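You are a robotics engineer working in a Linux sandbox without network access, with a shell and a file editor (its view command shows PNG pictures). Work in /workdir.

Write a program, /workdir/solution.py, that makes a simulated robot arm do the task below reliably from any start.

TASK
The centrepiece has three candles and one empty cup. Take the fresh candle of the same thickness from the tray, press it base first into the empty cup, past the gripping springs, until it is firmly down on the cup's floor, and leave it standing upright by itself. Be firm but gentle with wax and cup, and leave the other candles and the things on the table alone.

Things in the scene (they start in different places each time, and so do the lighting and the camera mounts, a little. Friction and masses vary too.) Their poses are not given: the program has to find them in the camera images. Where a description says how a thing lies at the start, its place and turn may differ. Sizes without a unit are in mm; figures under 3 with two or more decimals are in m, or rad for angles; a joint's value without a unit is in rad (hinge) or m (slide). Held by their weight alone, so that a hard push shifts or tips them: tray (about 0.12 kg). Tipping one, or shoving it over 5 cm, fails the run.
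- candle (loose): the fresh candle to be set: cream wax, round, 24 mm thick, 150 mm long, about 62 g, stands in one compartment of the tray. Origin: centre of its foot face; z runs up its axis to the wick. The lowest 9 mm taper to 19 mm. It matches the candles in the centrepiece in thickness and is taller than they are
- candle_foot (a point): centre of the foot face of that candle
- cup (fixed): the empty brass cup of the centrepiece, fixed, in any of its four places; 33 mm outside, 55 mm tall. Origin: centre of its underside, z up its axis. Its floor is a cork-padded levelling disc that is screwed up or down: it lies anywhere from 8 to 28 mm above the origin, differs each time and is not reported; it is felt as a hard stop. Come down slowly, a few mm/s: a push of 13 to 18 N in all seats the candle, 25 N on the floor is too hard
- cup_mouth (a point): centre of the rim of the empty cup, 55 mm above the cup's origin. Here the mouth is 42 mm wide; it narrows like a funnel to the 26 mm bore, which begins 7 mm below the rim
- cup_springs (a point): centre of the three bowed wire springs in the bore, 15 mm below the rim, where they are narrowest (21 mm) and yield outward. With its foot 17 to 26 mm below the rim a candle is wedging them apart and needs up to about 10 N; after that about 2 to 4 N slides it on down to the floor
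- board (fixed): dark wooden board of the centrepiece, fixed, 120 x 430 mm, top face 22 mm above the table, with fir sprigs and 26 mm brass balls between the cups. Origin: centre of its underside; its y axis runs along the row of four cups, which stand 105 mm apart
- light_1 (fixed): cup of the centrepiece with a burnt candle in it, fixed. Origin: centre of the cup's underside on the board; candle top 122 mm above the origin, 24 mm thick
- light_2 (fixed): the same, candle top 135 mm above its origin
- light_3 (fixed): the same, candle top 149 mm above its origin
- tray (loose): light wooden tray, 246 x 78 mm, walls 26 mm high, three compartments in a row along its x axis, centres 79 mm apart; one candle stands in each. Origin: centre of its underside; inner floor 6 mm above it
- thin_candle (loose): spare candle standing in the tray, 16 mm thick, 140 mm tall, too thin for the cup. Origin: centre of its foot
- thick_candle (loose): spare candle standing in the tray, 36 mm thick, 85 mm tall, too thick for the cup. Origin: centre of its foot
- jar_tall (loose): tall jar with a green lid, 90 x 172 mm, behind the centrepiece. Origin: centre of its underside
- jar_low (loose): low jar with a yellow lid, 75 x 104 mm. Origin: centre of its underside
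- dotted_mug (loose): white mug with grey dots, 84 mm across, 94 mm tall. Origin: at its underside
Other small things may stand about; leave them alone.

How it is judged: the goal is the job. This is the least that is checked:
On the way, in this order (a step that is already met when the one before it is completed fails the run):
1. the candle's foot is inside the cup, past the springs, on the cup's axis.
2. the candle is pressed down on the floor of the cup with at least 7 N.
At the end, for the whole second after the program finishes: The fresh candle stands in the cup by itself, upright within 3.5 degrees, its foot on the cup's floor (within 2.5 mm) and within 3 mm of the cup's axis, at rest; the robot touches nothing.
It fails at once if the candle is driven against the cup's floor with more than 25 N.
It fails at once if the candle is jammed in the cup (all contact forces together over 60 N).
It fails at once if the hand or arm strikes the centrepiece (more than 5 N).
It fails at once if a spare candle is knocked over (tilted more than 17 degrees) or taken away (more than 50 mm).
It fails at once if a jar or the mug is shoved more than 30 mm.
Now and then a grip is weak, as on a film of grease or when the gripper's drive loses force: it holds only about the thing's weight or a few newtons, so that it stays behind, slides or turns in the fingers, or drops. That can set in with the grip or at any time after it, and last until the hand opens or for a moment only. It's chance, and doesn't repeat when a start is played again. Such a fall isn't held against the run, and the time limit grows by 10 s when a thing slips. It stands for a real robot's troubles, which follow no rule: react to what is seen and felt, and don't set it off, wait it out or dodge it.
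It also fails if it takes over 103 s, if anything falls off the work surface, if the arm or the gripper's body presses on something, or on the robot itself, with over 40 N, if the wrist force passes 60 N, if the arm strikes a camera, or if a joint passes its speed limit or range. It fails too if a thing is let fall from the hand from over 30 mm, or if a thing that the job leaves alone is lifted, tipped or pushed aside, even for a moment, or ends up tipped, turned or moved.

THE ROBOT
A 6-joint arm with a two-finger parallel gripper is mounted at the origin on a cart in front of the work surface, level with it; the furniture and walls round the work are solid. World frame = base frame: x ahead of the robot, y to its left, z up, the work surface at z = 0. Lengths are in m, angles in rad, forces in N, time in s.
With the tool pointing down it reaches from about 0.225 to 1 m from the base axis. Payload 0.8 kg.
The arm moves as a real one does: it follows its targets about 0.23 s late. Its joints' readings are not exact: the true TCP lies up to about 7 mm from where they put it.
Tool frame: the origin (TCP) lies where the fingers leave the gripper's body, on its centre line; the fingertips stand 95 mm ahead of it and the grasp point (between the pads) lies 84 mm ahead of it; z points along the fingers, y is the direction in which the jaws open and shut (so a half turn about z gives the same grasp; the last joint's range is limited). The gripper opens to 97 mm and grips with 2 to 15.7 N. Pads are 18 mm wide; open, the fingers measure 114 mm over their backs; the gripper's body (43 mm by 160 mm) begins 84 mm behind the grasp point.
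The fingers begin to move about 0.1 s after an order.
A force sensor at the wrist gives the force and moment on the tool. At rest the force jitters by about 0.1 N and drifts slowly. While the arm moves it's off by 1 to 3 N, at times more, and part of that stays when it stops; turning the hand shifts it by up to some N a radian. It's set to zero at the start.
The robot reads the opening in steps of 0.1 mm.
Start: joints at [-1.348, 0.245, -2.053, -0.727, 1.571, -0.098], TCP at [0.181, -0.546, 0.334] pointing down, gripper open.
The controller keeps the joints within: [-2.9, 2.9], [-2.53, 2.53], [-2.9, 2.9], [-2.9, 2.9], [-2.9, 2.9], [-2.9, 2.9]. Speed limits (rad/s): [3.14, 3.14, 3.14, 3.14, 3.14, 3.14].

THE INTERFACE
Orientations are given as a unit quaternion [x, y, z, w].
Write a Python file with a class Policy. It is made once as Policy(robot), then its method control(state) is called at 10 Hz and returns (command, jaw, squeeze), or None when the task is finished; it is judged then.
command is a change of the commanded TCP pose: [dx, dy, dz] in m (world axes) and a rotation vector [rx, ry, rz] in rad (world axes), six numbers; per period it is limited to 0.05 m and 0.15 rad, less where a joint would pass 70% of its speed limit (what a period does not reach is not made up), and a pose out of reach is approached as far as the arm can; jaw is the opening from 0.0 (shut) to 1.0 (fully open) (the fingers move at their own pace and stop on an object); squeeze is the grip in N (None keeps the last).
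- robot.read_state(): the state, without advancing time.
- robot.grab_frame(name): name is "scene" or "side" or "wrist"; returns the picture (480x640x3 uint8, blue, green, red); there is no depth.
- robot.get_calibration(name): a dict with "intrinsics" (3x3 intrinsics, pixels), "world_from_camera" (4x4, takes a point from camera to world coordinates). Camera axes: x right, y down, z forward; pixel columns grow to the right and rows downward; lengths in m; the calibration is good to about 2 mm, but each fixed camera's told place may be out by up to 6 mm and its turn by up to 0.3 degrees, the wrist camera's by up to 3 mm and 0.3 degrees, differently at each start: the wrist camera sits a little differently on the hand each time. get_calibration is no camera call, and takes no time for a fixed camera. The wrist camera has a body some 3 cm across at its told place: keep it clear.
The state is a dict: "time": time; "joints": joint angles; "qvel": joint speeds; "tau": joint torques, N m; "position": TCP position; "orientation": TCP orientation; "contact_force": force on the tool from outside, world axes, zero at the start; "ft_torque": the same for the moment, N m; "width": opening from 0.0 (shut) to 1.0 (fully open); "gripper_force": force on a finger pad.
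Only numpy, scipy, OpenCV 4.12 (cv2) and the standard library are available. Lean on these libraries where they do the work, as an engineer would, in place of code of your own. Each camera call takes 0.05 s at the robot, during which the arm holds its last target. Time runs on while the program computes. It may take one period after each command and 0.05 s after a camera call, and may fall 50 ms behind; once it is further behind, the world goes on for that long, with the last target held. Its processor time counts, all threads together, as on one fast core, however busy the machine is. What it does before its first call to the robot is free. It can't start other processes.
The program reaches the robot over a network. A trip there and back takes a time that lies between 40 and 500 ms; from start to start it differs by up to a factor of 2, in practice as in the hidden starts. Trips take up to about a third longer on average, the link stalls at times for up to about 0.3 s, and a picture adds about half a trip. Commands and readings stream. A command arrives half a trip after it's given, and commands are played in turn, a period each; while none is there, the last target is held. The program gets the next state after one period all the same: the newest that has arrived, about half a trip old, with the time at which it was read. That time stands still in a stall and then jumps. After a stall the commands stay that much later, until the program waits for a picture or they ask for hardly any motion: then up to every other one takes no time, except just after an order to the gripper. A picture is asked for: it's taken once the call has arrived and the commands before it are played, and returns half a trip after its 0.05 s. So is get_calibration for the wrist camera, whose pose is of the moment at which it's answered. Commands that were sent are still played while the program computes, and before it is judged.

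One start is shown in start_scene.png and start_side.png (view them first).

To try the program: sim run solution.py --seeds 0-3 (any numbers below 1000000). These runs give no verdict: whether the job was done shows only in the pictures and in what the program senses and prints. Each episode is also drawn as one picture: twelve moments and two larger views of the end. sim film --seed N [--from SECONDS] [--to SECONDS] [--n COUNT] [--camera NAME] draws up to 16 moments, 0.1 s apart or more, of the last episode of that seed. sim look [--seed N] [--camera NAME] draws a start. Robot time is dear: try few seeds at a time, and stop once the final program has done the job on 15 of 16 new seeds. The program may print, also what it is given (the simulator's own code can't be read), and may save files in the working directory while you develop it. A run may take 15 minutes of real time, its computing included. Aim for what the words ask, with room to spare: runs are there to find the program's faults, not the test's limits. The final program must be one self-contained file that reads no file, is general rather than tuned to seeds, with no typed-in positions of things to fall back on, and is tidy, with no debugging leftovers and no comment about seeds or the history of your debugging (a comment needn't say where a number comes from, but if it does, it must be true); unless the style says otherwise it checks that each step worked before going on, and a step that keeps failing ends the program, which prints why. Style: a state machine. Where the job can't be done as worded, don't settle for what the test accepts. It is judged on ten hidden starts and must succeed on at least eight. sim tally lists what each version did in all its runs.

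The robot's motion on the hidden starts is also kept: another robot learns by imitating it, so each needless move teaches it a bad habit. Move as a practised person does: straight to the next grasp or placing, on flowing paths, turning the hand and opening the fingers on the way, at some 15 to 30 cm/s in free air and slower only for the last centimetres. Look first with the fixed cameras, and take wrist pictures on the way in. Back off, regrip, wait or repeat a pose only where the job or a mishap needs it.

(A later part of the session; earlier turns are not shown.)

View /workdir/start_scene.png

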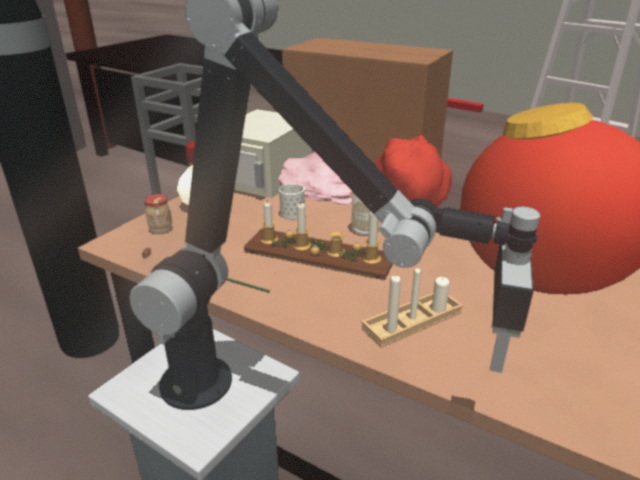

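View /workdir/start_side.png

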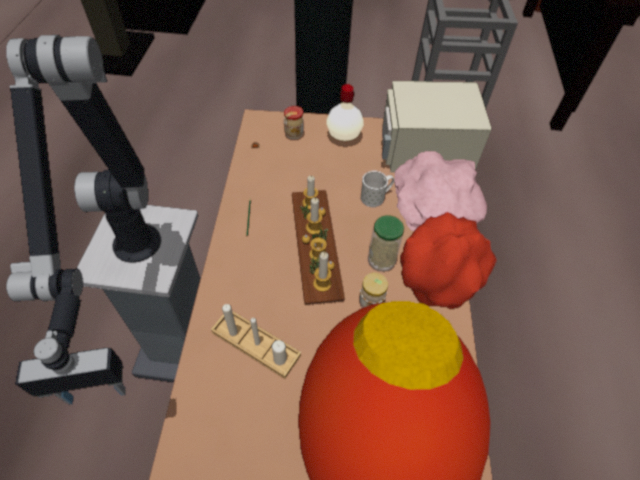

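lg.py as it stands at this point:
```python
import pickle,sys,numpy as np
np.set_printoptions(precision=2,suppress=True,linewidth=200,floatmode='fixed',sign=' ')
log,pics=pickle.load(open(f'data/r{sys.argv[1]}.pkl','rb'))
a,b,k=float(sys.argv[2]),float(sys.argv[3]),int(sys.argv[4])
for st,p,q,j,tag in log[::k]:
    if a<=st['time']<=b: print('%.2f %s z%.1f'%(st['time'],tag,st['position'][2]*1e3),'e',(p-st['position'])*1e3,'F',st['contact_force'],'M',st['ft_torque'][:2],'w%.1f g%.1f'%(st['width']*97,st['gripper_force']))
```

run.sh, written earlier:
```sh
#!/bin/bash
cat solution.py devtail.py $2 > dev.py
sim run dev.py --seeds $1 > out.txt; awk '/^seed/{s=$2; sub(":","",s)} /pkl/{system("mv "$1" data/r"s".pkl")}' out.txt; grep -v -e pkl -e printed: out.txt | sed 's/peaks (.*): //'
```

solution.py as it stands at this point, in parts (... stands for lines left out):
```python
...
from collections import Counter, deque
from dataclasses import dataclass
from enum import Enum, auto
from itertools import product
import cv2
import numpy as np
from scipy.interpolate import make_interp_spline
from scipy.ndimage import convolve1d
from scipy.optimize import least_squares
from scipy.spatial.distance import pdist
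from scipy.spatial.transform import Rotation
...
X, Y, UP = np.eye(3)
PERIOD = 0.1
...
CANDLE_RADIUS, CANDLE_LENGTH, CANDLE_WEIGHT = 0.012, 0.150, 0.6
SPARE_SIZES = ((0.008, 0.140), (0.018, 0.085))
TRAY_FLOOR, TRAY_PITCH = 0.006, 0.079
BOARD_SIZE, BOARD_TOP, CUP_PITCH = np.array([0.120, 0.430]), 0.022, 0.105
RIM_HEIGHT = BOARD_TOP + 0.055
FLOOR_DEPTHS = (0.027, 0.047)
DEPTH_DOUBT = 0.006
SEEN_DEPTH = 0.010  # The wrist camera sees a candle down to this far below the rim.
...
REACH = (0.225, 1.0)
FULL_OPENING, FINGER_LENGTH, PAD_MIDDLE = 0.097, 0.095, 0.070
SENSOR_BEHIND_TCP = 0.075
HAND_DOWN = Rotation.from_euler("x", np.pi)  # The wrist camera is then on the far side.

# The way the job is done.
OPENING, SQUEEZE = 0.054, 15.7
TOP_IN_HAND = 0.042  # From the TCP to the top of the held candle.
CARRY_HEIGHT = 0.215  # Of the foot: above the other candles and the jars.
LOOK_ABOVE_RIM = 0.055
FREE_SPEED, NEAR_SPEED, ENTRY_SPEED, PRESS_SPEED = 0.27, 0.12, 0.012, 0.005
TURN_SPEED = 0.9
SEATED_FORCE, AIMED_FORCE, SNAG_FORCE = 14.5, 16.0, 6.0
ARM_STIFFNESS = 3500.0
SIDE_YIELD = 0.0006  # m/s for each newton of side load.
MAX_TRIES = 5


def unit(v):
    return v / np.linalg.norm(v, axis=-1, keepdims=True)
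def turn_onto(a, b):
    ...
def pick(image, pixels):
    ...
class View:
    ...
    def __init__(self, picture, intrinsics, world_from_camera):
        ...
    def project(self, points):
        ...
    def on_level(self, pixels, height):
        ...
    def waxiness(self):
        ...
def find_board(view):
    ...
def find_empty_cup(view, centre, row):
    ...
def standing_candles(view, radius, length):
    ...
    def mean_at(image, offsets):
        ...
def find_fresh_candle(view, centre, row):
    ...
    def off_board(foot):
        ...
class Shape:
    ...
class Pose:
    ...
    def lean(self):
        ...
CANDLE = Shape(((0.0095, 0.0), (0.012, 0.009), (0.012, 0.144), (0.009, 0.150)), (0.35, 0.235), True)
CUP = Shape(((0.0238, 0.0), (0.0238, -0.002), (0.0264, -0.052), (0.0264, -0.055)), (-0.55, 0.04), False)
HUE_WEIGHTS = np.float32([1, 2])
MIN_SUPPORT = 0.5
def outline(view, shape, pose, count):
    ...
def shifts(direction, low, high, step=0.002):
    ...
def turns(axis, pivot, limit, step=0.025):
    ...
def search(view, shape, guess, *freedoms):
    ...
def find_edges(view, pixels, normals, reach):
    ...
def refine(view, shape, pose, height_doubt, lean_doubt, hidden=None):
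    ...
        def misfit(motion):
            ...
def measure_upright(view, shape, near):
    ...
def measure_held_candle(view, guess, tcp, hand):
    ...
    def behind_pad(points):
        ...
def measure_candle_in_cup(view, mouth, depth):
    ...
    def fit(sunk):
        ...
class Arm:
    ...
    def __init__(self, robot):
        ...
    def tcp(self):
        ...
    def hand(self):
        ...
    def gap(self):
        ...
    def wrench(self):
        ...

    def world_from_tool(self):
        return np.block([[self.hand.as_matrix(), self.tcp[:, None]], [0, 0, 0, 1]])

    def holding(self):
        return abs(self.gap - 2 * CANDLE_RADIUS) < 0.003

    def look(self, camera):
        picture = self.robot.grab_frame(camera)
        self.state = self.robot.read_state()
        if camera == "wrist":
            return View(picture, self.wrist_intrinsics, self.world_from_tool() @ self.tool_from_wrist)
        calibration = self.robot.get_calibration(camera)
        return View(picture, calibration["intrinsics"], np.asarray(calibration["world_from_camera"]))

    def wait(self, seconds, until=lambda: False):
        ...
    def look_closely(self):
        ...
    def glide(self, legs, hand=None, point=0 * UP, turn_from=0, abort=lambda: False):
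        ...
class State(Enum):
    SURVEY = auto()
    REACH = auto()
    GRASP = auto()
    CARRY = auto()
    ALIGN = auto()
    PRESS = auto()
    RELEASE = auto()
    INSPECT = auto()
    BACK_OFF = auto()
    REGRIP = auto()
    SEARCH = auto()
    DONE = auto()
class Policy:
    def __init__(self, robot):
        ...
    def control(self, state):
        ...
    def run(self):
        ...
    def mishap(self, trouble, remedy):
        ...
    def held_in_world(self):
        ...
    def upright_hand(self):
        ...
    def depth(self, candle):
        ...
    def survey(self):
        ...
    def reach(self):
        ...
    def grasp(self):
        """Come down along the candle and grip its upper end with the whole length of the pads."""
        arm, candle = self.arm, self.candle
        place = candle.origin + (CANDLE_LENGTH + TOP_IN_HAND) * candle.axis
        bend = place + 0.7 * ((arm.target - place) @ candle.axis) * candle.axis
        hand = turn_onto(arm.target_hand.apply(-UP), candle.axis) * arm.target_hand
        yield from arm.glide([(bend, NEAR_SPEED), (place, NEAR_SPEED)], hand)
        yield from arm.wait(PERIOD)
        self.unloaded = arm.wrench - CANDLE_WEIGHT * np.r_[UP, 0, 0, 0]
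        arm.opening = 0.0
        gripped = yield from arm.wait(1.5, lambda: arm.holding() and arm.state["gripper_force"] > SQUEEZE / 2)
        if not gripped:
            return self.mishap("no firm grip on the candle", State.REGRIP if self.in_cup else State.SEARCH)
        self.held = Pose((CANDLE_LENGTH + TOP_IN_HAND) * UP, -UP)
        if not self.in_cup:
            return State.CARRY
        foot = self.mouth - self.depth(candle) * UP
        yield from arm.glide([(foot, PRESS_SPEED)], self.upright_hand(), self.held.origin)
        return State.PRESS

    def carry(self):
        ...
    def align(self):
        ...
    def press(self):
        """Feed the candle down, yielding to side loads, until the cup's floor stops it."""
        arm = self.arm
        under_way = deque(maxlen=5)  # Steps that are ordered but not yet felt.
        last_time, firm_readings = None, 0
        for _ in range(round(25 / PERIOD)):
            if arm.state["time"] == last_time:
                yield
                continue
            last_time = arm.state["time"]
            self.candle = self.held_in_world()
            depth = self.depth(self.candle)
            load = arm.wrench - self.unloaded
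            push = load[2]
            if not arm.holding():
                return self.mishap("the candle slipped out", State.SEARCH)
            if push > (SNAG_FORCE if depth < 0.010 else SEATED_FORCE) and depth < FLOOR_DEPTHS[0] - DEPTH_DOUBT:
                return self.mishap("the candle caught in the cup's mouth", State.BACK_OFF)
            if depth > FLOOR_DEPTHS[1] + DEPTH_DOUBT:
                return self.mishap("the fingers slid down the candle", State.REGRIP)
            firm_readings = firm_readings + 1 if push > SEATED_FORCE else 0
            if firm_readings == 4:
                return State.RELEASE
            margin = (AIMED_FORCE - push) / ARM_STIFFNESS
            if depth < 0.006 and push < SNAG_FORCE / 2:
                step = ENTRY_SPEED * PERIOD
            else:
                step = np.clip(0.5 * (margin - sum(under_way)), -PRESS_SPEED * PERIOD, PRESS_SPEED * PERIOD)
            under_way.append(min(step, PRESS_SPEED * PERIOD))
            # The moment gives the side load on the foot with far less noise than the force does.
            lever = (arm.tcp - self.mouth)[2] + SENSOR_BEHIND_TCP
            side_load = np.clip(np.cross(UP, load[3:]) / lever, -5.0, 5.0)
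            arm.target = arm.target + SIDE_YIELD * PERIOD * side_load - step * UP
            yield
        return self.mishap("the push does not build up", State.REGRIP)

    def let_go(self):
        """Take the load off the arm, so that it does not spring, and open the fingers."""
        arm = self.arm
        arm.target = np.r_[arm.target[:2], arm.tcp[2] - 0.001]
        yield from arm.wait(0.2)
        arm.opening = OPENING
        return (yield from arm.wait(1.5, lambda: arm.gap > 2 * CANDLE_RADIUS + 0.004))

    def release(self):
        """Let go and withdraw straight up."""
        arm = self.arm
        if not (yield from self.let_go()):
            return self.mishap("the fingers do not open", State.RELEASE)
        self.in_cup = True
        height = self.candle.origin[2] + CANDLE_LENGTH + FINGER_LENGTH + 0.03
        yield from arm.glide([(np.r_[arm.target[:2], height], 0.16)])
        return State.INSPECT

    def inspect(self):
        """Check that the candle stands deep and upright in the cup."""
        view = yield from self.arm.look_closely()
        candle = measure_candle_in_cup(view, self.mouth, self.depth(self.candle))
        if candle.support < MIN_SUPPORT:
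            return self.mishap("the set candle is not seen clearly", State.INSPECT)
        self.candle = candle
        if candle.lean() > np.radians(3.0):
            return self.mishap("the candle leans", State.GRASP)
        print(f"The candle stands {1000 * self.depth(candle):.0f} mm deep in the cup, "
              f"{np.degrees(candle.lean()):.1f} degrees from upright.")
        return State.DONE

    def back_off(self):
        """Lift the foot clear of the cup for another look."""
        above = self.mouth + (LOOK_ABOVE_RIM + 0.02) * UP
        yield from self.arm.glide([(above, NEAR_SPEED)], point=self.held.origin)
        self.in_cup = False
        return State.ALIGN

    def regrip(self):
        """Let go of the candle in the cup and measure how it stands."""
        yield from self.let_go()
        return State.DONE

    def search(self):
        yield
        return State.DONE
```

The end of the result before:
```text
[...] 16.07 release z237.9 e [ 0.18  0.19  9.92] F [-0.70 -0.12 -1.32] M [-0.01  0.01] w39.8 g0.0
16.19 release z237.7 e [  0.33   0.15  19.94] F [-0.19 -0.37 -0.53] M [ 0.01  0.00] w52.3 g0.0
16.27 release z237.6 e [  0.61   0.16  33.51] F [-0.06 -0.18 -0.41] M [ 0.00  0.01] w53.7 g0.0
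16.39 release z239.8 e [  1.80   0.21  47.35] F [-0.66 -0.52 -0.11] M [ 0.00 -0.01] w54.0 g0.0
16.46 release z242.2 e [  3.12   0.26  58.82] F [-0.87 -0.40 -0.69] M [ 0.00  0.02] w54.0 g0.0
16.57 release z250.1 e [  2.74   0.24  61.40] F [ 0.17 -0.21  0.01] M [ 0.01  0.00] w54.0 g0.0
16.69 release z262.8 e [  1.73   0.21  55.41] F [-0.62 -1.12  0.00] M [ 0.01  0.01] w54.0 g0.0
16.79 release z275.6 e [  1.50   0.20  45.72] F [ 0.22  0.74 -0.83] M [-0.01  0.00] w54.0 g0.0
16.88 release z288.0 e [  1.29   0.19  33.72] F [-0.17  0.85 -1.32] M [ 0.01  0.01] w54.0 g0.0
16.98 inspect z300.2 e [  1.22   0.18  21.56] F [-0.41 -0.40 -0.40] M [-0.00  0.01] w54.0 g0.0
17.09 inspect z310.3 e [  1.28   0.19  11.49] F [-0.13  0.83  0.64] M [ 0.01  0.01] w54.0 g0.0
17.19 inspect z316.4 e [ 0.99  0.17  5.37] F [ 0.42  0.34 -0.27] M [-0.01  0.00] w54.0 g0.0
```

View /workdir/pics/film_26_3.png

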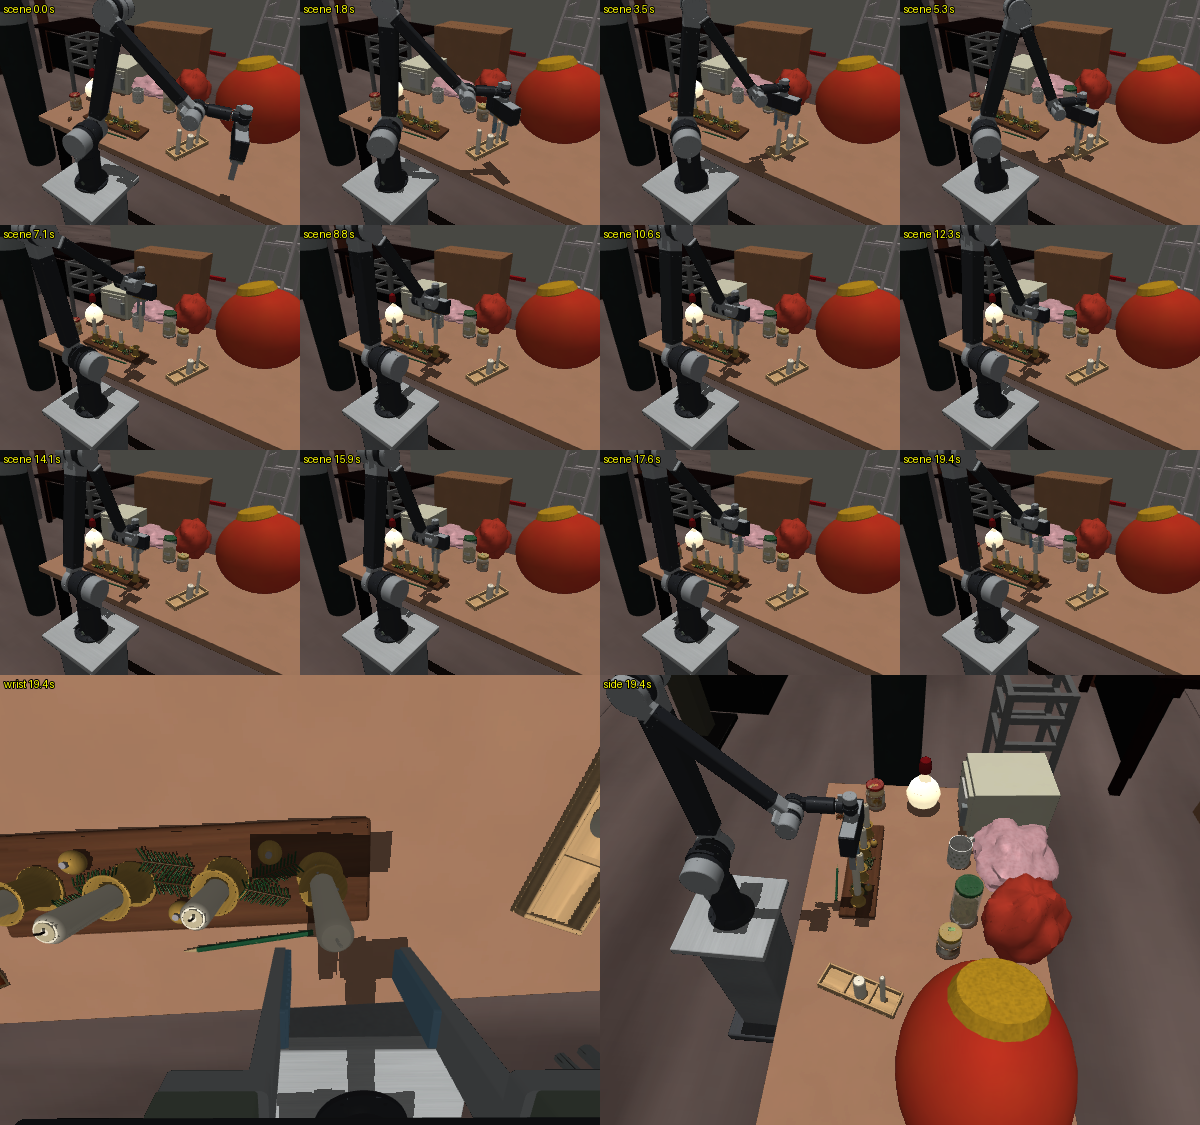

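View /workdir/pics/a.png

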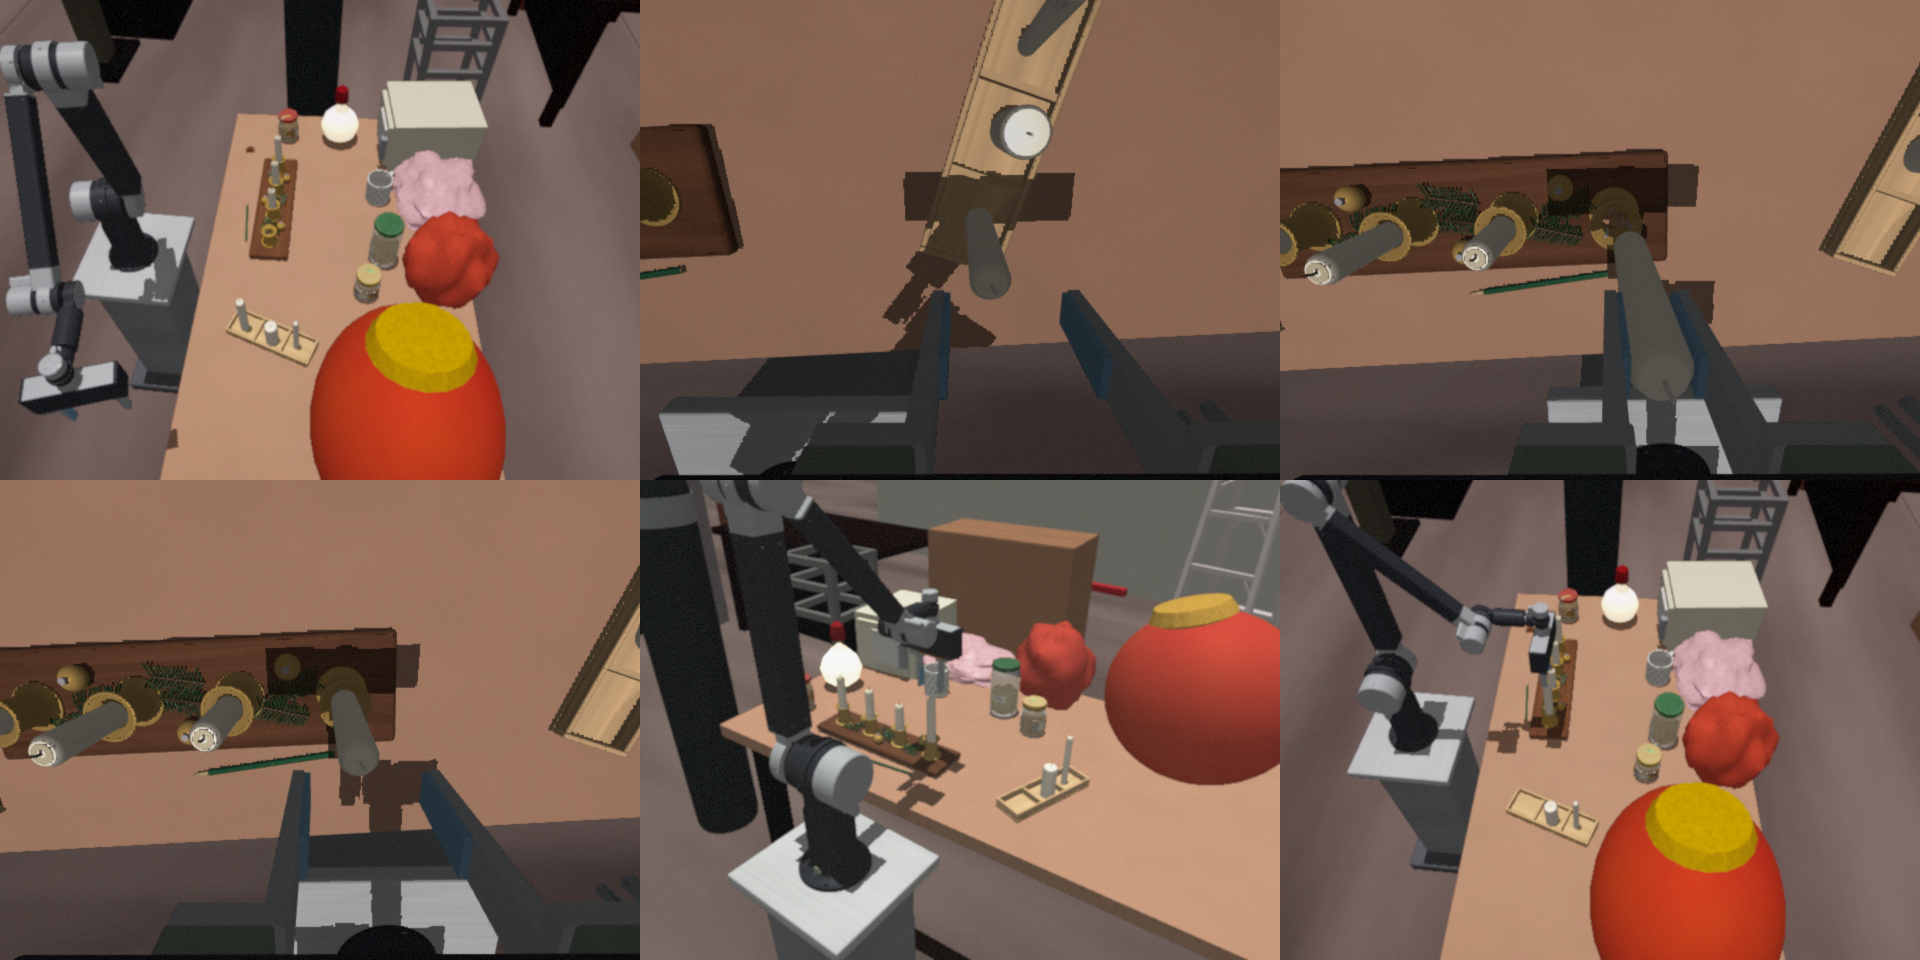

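```bash
cd /workdir; cat > ed.py <<'E'
s=open('solution.py').read()
def rep(a,b):
    global s
    assert s.count(a)==1,(s.count(a),a); s=s.replace(a,b)
def save(): open('solution.py','w').write(s)
E
cat > e1.py <<'E'
import ed
from ed import rep
rep("0.27, 0.12, 0.012, 0.005","0.27, 0.12, 0.012, 0.004")
rep("14.5, 16.0, 6.0","14.0, 15.2, 6.0")
rep("ARM_STIFFNESS = 3500.0","ARM_STIFFNESS = 4000.0")
rep("if depth < 0.006 and push","if depth < 0.008 and push")
rep("""        self.state = self.robot.read_state()
        if camera == "wrist":
            return View(picture, self.wrist_intrinsics, self.world_from_tool() @ self.tool_from_wrist)
""","""        before = self.world_from_tool()
        self.state = self.robot.read_state()
        if camera == "wrist":
            # The picture dates from between the two readings, while the arm was coming to rest.
            world_from_tool = 0.25 * before + 0.75 * self.world_from_tool()
            return View(picture, self.wrist_intrinsics, world_from_tool @ self.tool_from_wrist)
""")
rep("""            if depth > FLOOR_DEPTHS[1] + DEPTH_DOUBT:
                return self.mishap("the fingers slid down the candle", State.REGRIP)
""","""            if depth > (FLOOR_DEPTHS[1] + DEPTH_DOUBT if arm.squeezing() else FLOOR_DEPTHS[0]):
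                return self.mishap("the fingers slide down the candle", State.REGRIP)
""")
rep("""lambda: arm.holding() and arm.state["gripper_force"] > SQUEEZE / 2)""","lambda: arm.holding() and arm.squeezing())")
rep("""    def look(self, camera):""","""    def squeezing(self):
        return self.state["gripper_force"] > SQUEEZE / 2

    def look(self, camera):""")
i=ed.s.index("    def let_go(self)");j=ed.s.index("    def inspect(self)")
ed.s=ed.s[:i]+'''    def let_go(self):
        """Ease the push, open the fingers and withdraw straight up; False if they stay shut."""
        arm = self.arm
        arm.target = np.r_[arm.target[:2], arm.tcp[2] - 0.001]
        yield from arm.wait(0.2)
        arm.opening = OPENING
        if not (yield from arm.wait(1.5, lambda: arm.gap > 2 * CANDLE_RADIUS + 0.004)):
            return False
        self.in_cup = True
        height = self.mouth[2] + CANDLE_LENGTH + FINGER_LENGTH
        yield from arm.glide([(np.r_[arm.target[:2], height], 0.16)])
        return True

    def release(self):
        """Leave the seated candle."""
        if (yield from self.let_go()):
            return State.INSPECT
        return self.mishap("the fingers do not open", State.RELEASE)

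'''+ed.s[j:]
i=ed.s.index("    def regrip(self)")
ed.s=ed.s[:i]+'''    def regrip(self):
        """Let go of the candle in the cup and measure how it stands."""
        if not (yield from self.let_go()):
            return self.mishap("the fingers do not open", State.REGRIP)
        view = yield from self.arm.look_closely()
        self.candle = measure_candle_in_cup(view, self.mouth, FLOOR_DEPTHS[0])
        if self.candle.support < MIN_SUPPORT:
            return self.mishap("the candle is not in the cup", State.SEARCH)
        return State.GRASP

    def search(self):
        """Look for the candle after it has left the hand."""
        arm = self.arm
        arm.opening = OPENING
        self.in_cup = False
        yield from arm.glide([(np.r_[arm.target[:2], max(arm.target[2], 0.3)], FREE_SPEED)])
        yield from arm.wait(1.0)
        return State.SURVEY
'''
ed.save()
E
python3 e1.py; cat > t5.py <<'E'
import pickle
from solution import *
np.set_printoptions(precision=1,suppress=True)
for s,m in((0,[523.4,334.5,77.4]),(1,[427.7,266.1,77.1]),(3,[419.6,71.9,78.5])):
    n,im,c,st=pickle.load(open(f'data/r{s}.pkl','rb'))[1][3];v=View(im,**c)
    for d in(.012,.02,.035,.05,.06):
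        p=measure_candle_in_cup(v,np.array(m)/1e3,d);print(s,d,p.origin*1e3,np.degrees(p.axis[:2]),p.support)
E
python3 t5.py; ./run.sh 4-11 | grep -v drawn
```

```text
0 0.012 [522.7 334.9  43.2] [ 0.3 -0.2] 0.95
0 0.02 [522.7 334.9  43.2] [ 0.3 -0.2] 0.95
0 0.035 [522.8 334.9  43.1] [ 0.2 -0.3] 0.96
0 0.05 [522.9 334.9  43. ] [ 0.1 -0.3] 0.96
0 0.06 [523.  335.   42.9] [ 0.1 -0.3] 0.96
1 0.012 [427.7 266.4  40.3] [0.1 0.1] 0.91
1 0.02 [427.7 266.4  40.3] [0.1 0.1] 0.91
1 0.035 [427.8 266.4  40.2] [0.  0.1] 0.91
1 0.05 [427.9 266.5  40.2] [-0.   0.1] 0.91
1 0.06 [428.  266.5  40.1] [-0.1  0.1] 0.91
3 0.012 [419.7  72.1  50.5] [0.6 0.1] 0.99
3 0.02 [419.7  72.1  50.4] [0.6 0.1] 0.99
3 0.035 [419.8  72.1  50.3] [0.5 0. ] 0.99
3 0.05 [419.9  72.2  50.2] [0.4 0. ] 0.99
3 0.06 [420.   72.2  50.2] [0.4 0. ] 0.99
seed 4: ran (24.85 s)
  {'wrist_N': 16.93, 'joint_speed': 0.17}
      measure_upright ('[ 678.1 -204.9    7.1]', '[-0.2 -0. ]', '0.83') cpu 0.020
      measure_upright ('[615.8  87.3  74. ]', '[0.1 0. ]', '0.85') cpu 0.016
      measure_held_candle ('[607.4  82.5 131.3]', '[-0.4 -0. ]', '0.95') cpu 0.012
      felt depth 40.8 load [-1.9  0.7 15.3  0.1  0.5  0. ] xy off [ 2.8 -0.7]
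      measure_candle_in_cup ('[615.8  88.1  34.6]', '[-0.3 -0.4]', '0.85') cpu 0.040
    The candle stands 39 mm deep in the cup, 0.5 degrees from upright.
    survey@0.1 reach@0.3 grasp@3.7 carry@5.5 align@8.2 press@9.8 release@20.9 inspect@22.5
      min grip 15.7
seed 5: ran (22.55 s)
  {'wrist_N': 16.97, 'joint_speed': 0.18}
      measure_upright ('[ 632.8 -215.3    7.9]', '[-0.4  0.2]', '0.74') cpu 0.016
      measure_upright ('[484.1 326.8  75.9]', '[ 0.1 -0.1]', '0.73') cpu 0.012
      measure_held_candle ('[476.  326.6 131. ]', '[-0.3  0.1]', '0.93') cpu 0.016
      felt depth 31.5 load [-1.3 -2.7 16.3 -0.8  0.4  0. ] xy off [2.3 1. ]
      measure_candle_in_cup ('[484.1 327.1  48.9]', '[ 0.7 -0.1]', '0.80') cpu 0.044
    The candle stands 27 mm deep in the cup, 0.7 degrees from upright.
    survey@0.0 reach@0.4 grasp@3.6 carry@5.3 align@9.0 press@10.6 release@18.8 inspect@20.4
      min grip 6.6
seed 6: ran (21.44 s, 0.05 s of it while the program computed)
  {'wrist_N': 18.38, 'joint_speed': 0.2}
      measure_upright ('[ 571.5 -237.6   10.3]', '[-0.3  0.1]', '0.71') cpu 0.030
      measure_upright ('[557.   92.9  77.6]', '[0. 0.]', '0.76') cpu 0.016
      measure_held_candle ('[558.7  96.5 132.6]', '[-0.3 -0.2]', '0.96') cpu 0.012
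      felt depth 26.7 load [-1.5 -0.1 15.5 -0.   0.5  0. ] xy off [ 3.8 -0.5]
      measure_candle_in_cup ('[556.6  92.2  50.7]', '[1.1 0.2]', '0.71') cpu 0.040
    The candle stands 27 mm deep in the cup, 1.2 degrees from upright.
    survey@0.1 reach@0.3 grasp@3.5 carry@5.3 align@8.1 press@9.7 release@17.4 inspect@19.0
      min grip 15.7
seed 7: ran (22.03 s)
  {'wrist_N': 16.89, 'joint_speed': 0.25}
      measure_upright ('[ 425.4 -278.6    9.8]', '[-0.3  0.3]', '0.96') cpu 0.018
      measure_upright ('[579.2 423.9  76.1]', '[ 0.1 -0.2]', '0.80') cpu 0.016
      measure_held_candle ('[574.9 420.7 131. ]', '[-0.5  0.2]', '0.95') cpu 0.016
      felt depth 30.7 load [-2.1 -2.3 16.  -0.7  0.5 -0. ] xy off [3.3 0.6]
      measure_candle_in_cup ('[579.3 423.8  47.5]', '[0.1 0.1]', '0.89') cpu 0.036
    The candle stands 29 mm deep in the cup, 0.2 degrees from upright.
    survey@0.1 reach@0.3 grasp@3.0 carry@4.7 align@8.9 press@10.4 release@18.4 inspect@19.9
      min grip 15.7
seed 8: ran (22.59 s)
  {'wrist_N': 18.16, 'joint_speed': 0.22}
      measure_upright ('[ 530.9 -214.7   10.6]', '[-0.4  0.3]', '0.83') cpu 0.024
      measure_upright ('[543.7 124.3  77. ]', '[-0.1  0.2]', '0.79') cpu 0.012
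      measure_held_candle ('[541.1 112.8 129.4]', '[-0.4  0.2]', '0.99') cpu 0.012
      felt depth 32.1 load [-1.3  0.1 15.2 -0.1  0.4 -0. ] xy off [3.2 0.4]
      measure_candle_in_cup ('[543.7 124.1  47.7]', '[-0.3 -0. ]', '0.97') cpu 0.036
    The candle stands 29 mm deep in the cup, 0.3 degrees from upright.
    survey@0.1 reach@0.3 grasp@3.3 carry@5.0 align@7.8 press@9.3 release@18.5 inspect@20.1
      min grip 15.7
seed 9: ran (24.27 s, 0.05 s of it while the program computed)
  {'wrist_N': 17.28, 'joint_speed': 0.22}
      measure_upright ('[ 510.6 -251.3   10. ]', '[-0.3  0.3]', '0.81') cpu 0.024
      measure_upright ('[469.8 279.9  77.2]', '[ 0.1 -0. ]', '0.77') cpu 0.016
      measure_held_candle ('[458.3 281.2 130.2]', '[-1.  -0.5]', '0.91') cpu 0.016
      felt depth 39.7 load [-1.7 -0.7 15.2 -0.2  0.5  0. ] xy off [ 2.9 -0.5]
      measure_candle_in_cup ('[470.6 279.5  35.2]', '[-1.5 -1. ]', '0.69') cpu 0.048
    The candle stands 42 mm deep in the cup, 1.9 degrees from upright.
    survey@0.1 reach@0.2 grasp@3.0 carry@4.7 align@8.3 press@9.8 release@20.4 inspect@22.0
      min grip 15.7
seed 10: ran (25.25 s)
  {'wrist_N': 16.86, 'joint_speed': 0.21}
      measure_upright ('[ 579.7 -132.6    8.7]', '[-0.4 -0.1]', '0.91') cpu 0.020
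      measure_upright ('[632.5 346.   76.7]', '[ 0.  -0.1]', '0.80') cpu 0.020
      measure_held_candle ('[628.9 352.  131.8]', '[-0.5  0.4]', '0.97') cpu 0.012
      felt depth 42.6 load [-2.  -2.8 16.4 -0.8  0.5 -0. ] xy off [ 2. -0.]
      measure_candle_in_cup ('[632.4 345.5  35.1]', '[-0.5 -0.1]', '0.94') cpu 0.040
    The candle stands 42 mm deep in the cup, 0.5 degrees from upright.
    survey@0.1 reach@0.2 grasp@3.6 carry@5.5 align@8.9 press@10.5 release@21.6 inspect@23.1
      min grip 15.6
seed 11: ran (22.29 s, 0.06 s of it while the program computed)
  {'wrist_N': 17.24, 'joint_speed': 0.24}
      measure_upright ('[ 499.7 -157.     2.4]', '[-0.2 -0.1]', '0.61') cpu 0.020
      measure_upright ('[579.6 342.9  73.7]', '[0.  0.1]', '0.75') cpu 0.020
      measure_held_candle ('[582.8 344.  136.7]', '[-0.8 -0.5]', '0.89') cpu 0.016
      felt depth 26.4 load [-1.7 -2.7 15.9 -0.6  0.4  0. ] xy off [2.8 1.1]
      measure_candle_in_cup ('[578.9 342.8  41.3]', '[-1.5 -0.3]', '0.80') cpu 0.049
    The candle stands 32 mm deep in the cup, 1.5 degrees from upright.
    survey@0.1 reach@0.4 grasp@3.6 carry@5.4 align@8.9 press@10.5 release@18.1 inspect@19.7
      min grip 15.6
8 run
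```

```bash
cd /workdir; python3 lg.py 5 5 19 1 | grep -v 'g15\.[6-9]' | head -30; cat > ov.py <<'E'
import pickle,sys
import solution as S
from solution import *
np.set_printoptions(precision=1,suppress=True,linewidth=200)
last={}
_r,_e=S.refine,S.find_edges
def fe(*a): o=_e(*a);last['e']=o[0][o[1]];return o
def rf(v,sh,*a,**k): p=_r(v,sh,*a,**k);last['o']=v.project(outline(v,sh,p,100)[0]);return p
S.refine,S.find_edges=rf,fe
def tile(im,p):
    px=last['o'];lo=px.min(0)-12;k=400/(np.ptp(px,axis=0).max()+24)
    z=cv2.warpAffine(cv2.convertScaleAbs(im,alpha=1.3),np.c_[np.eye(2)*k,-lo*k],(400,400))
    for q in px: cv2.circle(z,tuple(np.int32((q-lo)*k+.5)),1,(0,255,0),-1)
    for q in last['e']: cv2.circle(z,tuple(np.int32((q-lo)*k+.5)),1,(0,0,255),-1)
    print('z%.1f'%(p.origin[2]*1e3),np.degrees(p.axis[:2]),'%.2f'%p.support,end=' | ');return z
rows=[]
for s in sys.argv[1:]:
    log,P=pickle.load(open(f'data/r{s}.pkl','rb'));V=[View(p[1],**p[2]) for p in P[:4]];print(s,end=' ')
    b=find_board(V[0]);m=find_empty_cup(V[0],*b);f=find_fresh_candle(V[0],*b)
    r=[tile(P[1][1],measure_upright(V[1],CANDLE,f))];m=measure_upright(V[2],CUP,m);r+=[tile(P[2][1],m)]
    st=P[2][3];h=measure_held_candle(V[2],Pose(st['position']-.192*UP,UP),st['position'],Rotation.from_quat(st['orientation']));r+=[tile(P[2][1],h)]
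    c=measure_candle_in_cup(V[3],m.origin,.03);r+=[tile(P[3][1],c)];rows.append(np.hstack(r))
    off=(st['position']-h.origin)[2];pr=[l[0] for l in log if l[4]=='press']
    z=np.array([p['position'][2] for p in pr]);F=np.array([p['contact_force'][2] for p in pr])-st['contact_force'][2];d=(m.origin[2]-z+off)*1e3
    print('off %.1f x %.1f spring@%.1f peak %.1f floor %.1f seen %.1f'%(off*1e3,(h.origin+.12*h.axis-st['position'])[0]*1e3,d[8+np.argmax(F[8:]>1.8)],F[d<d[-1]-2].max(),d[-1],(m.origin-c.origin)[2]*1e3))
cv2.imwrite('pics/a.png',np.vstack(rows[:4]))
E
python3 ov.py 6 9 11 5 0 1 2 3 4 7 8 10
```

View /workdir/pics/a.png

```text
5.03 grasp z202.4 e [-0.26  0.40 -2.50] F [-0.12  0.26 -0.05] M [ 0.00 -0.00] w54.0 g0.0
5.12 grasp z201.7 e [-0.24  0.38 -1.80] F [ 0.10  0.10  0.14] M [-0.00 -0.00] w47.0 g0.0
5.22 grasp z201.3 e [-0.20  0.36 -1.41] F [-0.03 -0.16  0.27] M [ 0.01  0.00] w31.9 g0.0
7.72 carry z407.1 e [-33.18 110.60  -0.13] F [ 1.11 -0.33 -2.02] M [-0.02 -0.01] w23.8 g6.6
6 z10.3 [-0.3  0.1] 0.71 | z77.6 [0. 0.] 0.76 | z132.6 [-0.3 -0.2] 0.96 | z50.7 [1.1 0.2] 0.71 | off 193.2 x -2.4 spring@15.6 peak 4.4 floor 26.7 seen 26.9
9 z10.0 [-0.3  0.3] 0.81 | z77.2 [ 0.1 -0. ] 0.77 | z130.3 [-1.  -0.5] 0.91 | z35.0 [-1.5 -1.1] 0.69 | off 195.4 x -2.7 spring@16.9 peak 4.9 floor 39.6 seen 42.2
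11 z2.4 [-0.2 -0.1] 0.61 | z73.7 [0.  0.1] 0.75 | z137.6 [-0.5 -0.3] 0.88 | z41.2 [-1.6 -0.3] 0.80 | off 188.9 x 0.7 spring@13.5 peak 5.4 floor 25.5 seen 32.5
5 z7.9 [-0.4  0.2] 0.74 | z75.9 [ 0.1 -0.1] 0.73 | z130.9 [-0.3  0. ] 0.92 | z48.9 [ 0.7 -0.1] 0.80 | off 194.9 x -1.4 spring@16.9 peak 4.8 floor 31.6 seen 27.0
0 z9.2 [-0.3 -0. ] 0.81 | z76.4 [ 0.  -0.1] 0.66 | z132.4 [-0.4 -0.5] 0.95 | z43.4 [ 0.4 -0.2] 0.95 | off 193.6 x -1.1 spring@14.5 peak 5.3 floor 37.1 seen 33.1
1 z8.5 [-0.2  0.2] 0.90 | z76.1 [ 0.1 -0.2] 0.79 | z131.9 [-0.3  0.5] 1.00 | z40.4 [0.2 0.1] 0.91 | off 193.6 x -0.8 spring@15.0 peak 5.6 floor 39.8 seen 35.7
2 z6.6 [-0.2  0.4] 0.77 | z74.1 [-0.   0.3] 0.69 | z133.6 [-0.4 -0.1] 0.97 | z43.8 [0.4 0.2] 0.95 | off 193.0 x -1.4 spring@14.7 peak 5.0 floor 35.4 seen 30.3
3 z9.2 [-0.4  0.1] 0.98 | z77.5 [-0.  0.] 0.73 | z132.1 [-0.2 -0.1] 0.95 | z50.6 [0.7 0.1] 0.99 | off 193.4 x -0.5 spring@16.3 peak 4.6 floor 30.7 seen 26.9
4 z7.1 [-0.2 -0. ] 0.83 | z74.0 [0.1 0. ] 0.85 | z131.3 [-0.4 -0. ] 0.95 | z34.6 [-0.2 -0.4] 0.86 | off 194.4 x -1.8 spring@15.9 peak 5.2 floor 40.8 seen 39.4
7 z9.8 [-0.3  0.3] 0.96 | z76.1 [ 0.1 -0.2] 0.80 | z131.1 [-0.5  0.2] 0.95 | z47.5 [0.1 0.1] 0.89 | off 195.1 x -1.3 spring@14.6 peak 5.3 floor 30.7 seen 28.5
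8 z10.6 [-0.4  0.3] 0.83 | z77.0 [-0.1  0.2] 0.79 | z129.5 [-0.3  0.2] 0.99 | z47.7 [-0.3 -0. ] 0.97 | off 196.3 x -1.7 spring@15.8 peak 4.8 floor 32.0 seen 29.3
10 z8.7 [-0.4 -0.1] 0.91 | z76.7 [ 0.  -0.1] 0.80 | z131.9 [-0.4  0.4] 0.97 | z35.2 [-0.5 -0.1] 0.94 | off 194.8 x -1.2 spring@16.9 peak 5.1 floor 42.5 seen 41.5
```

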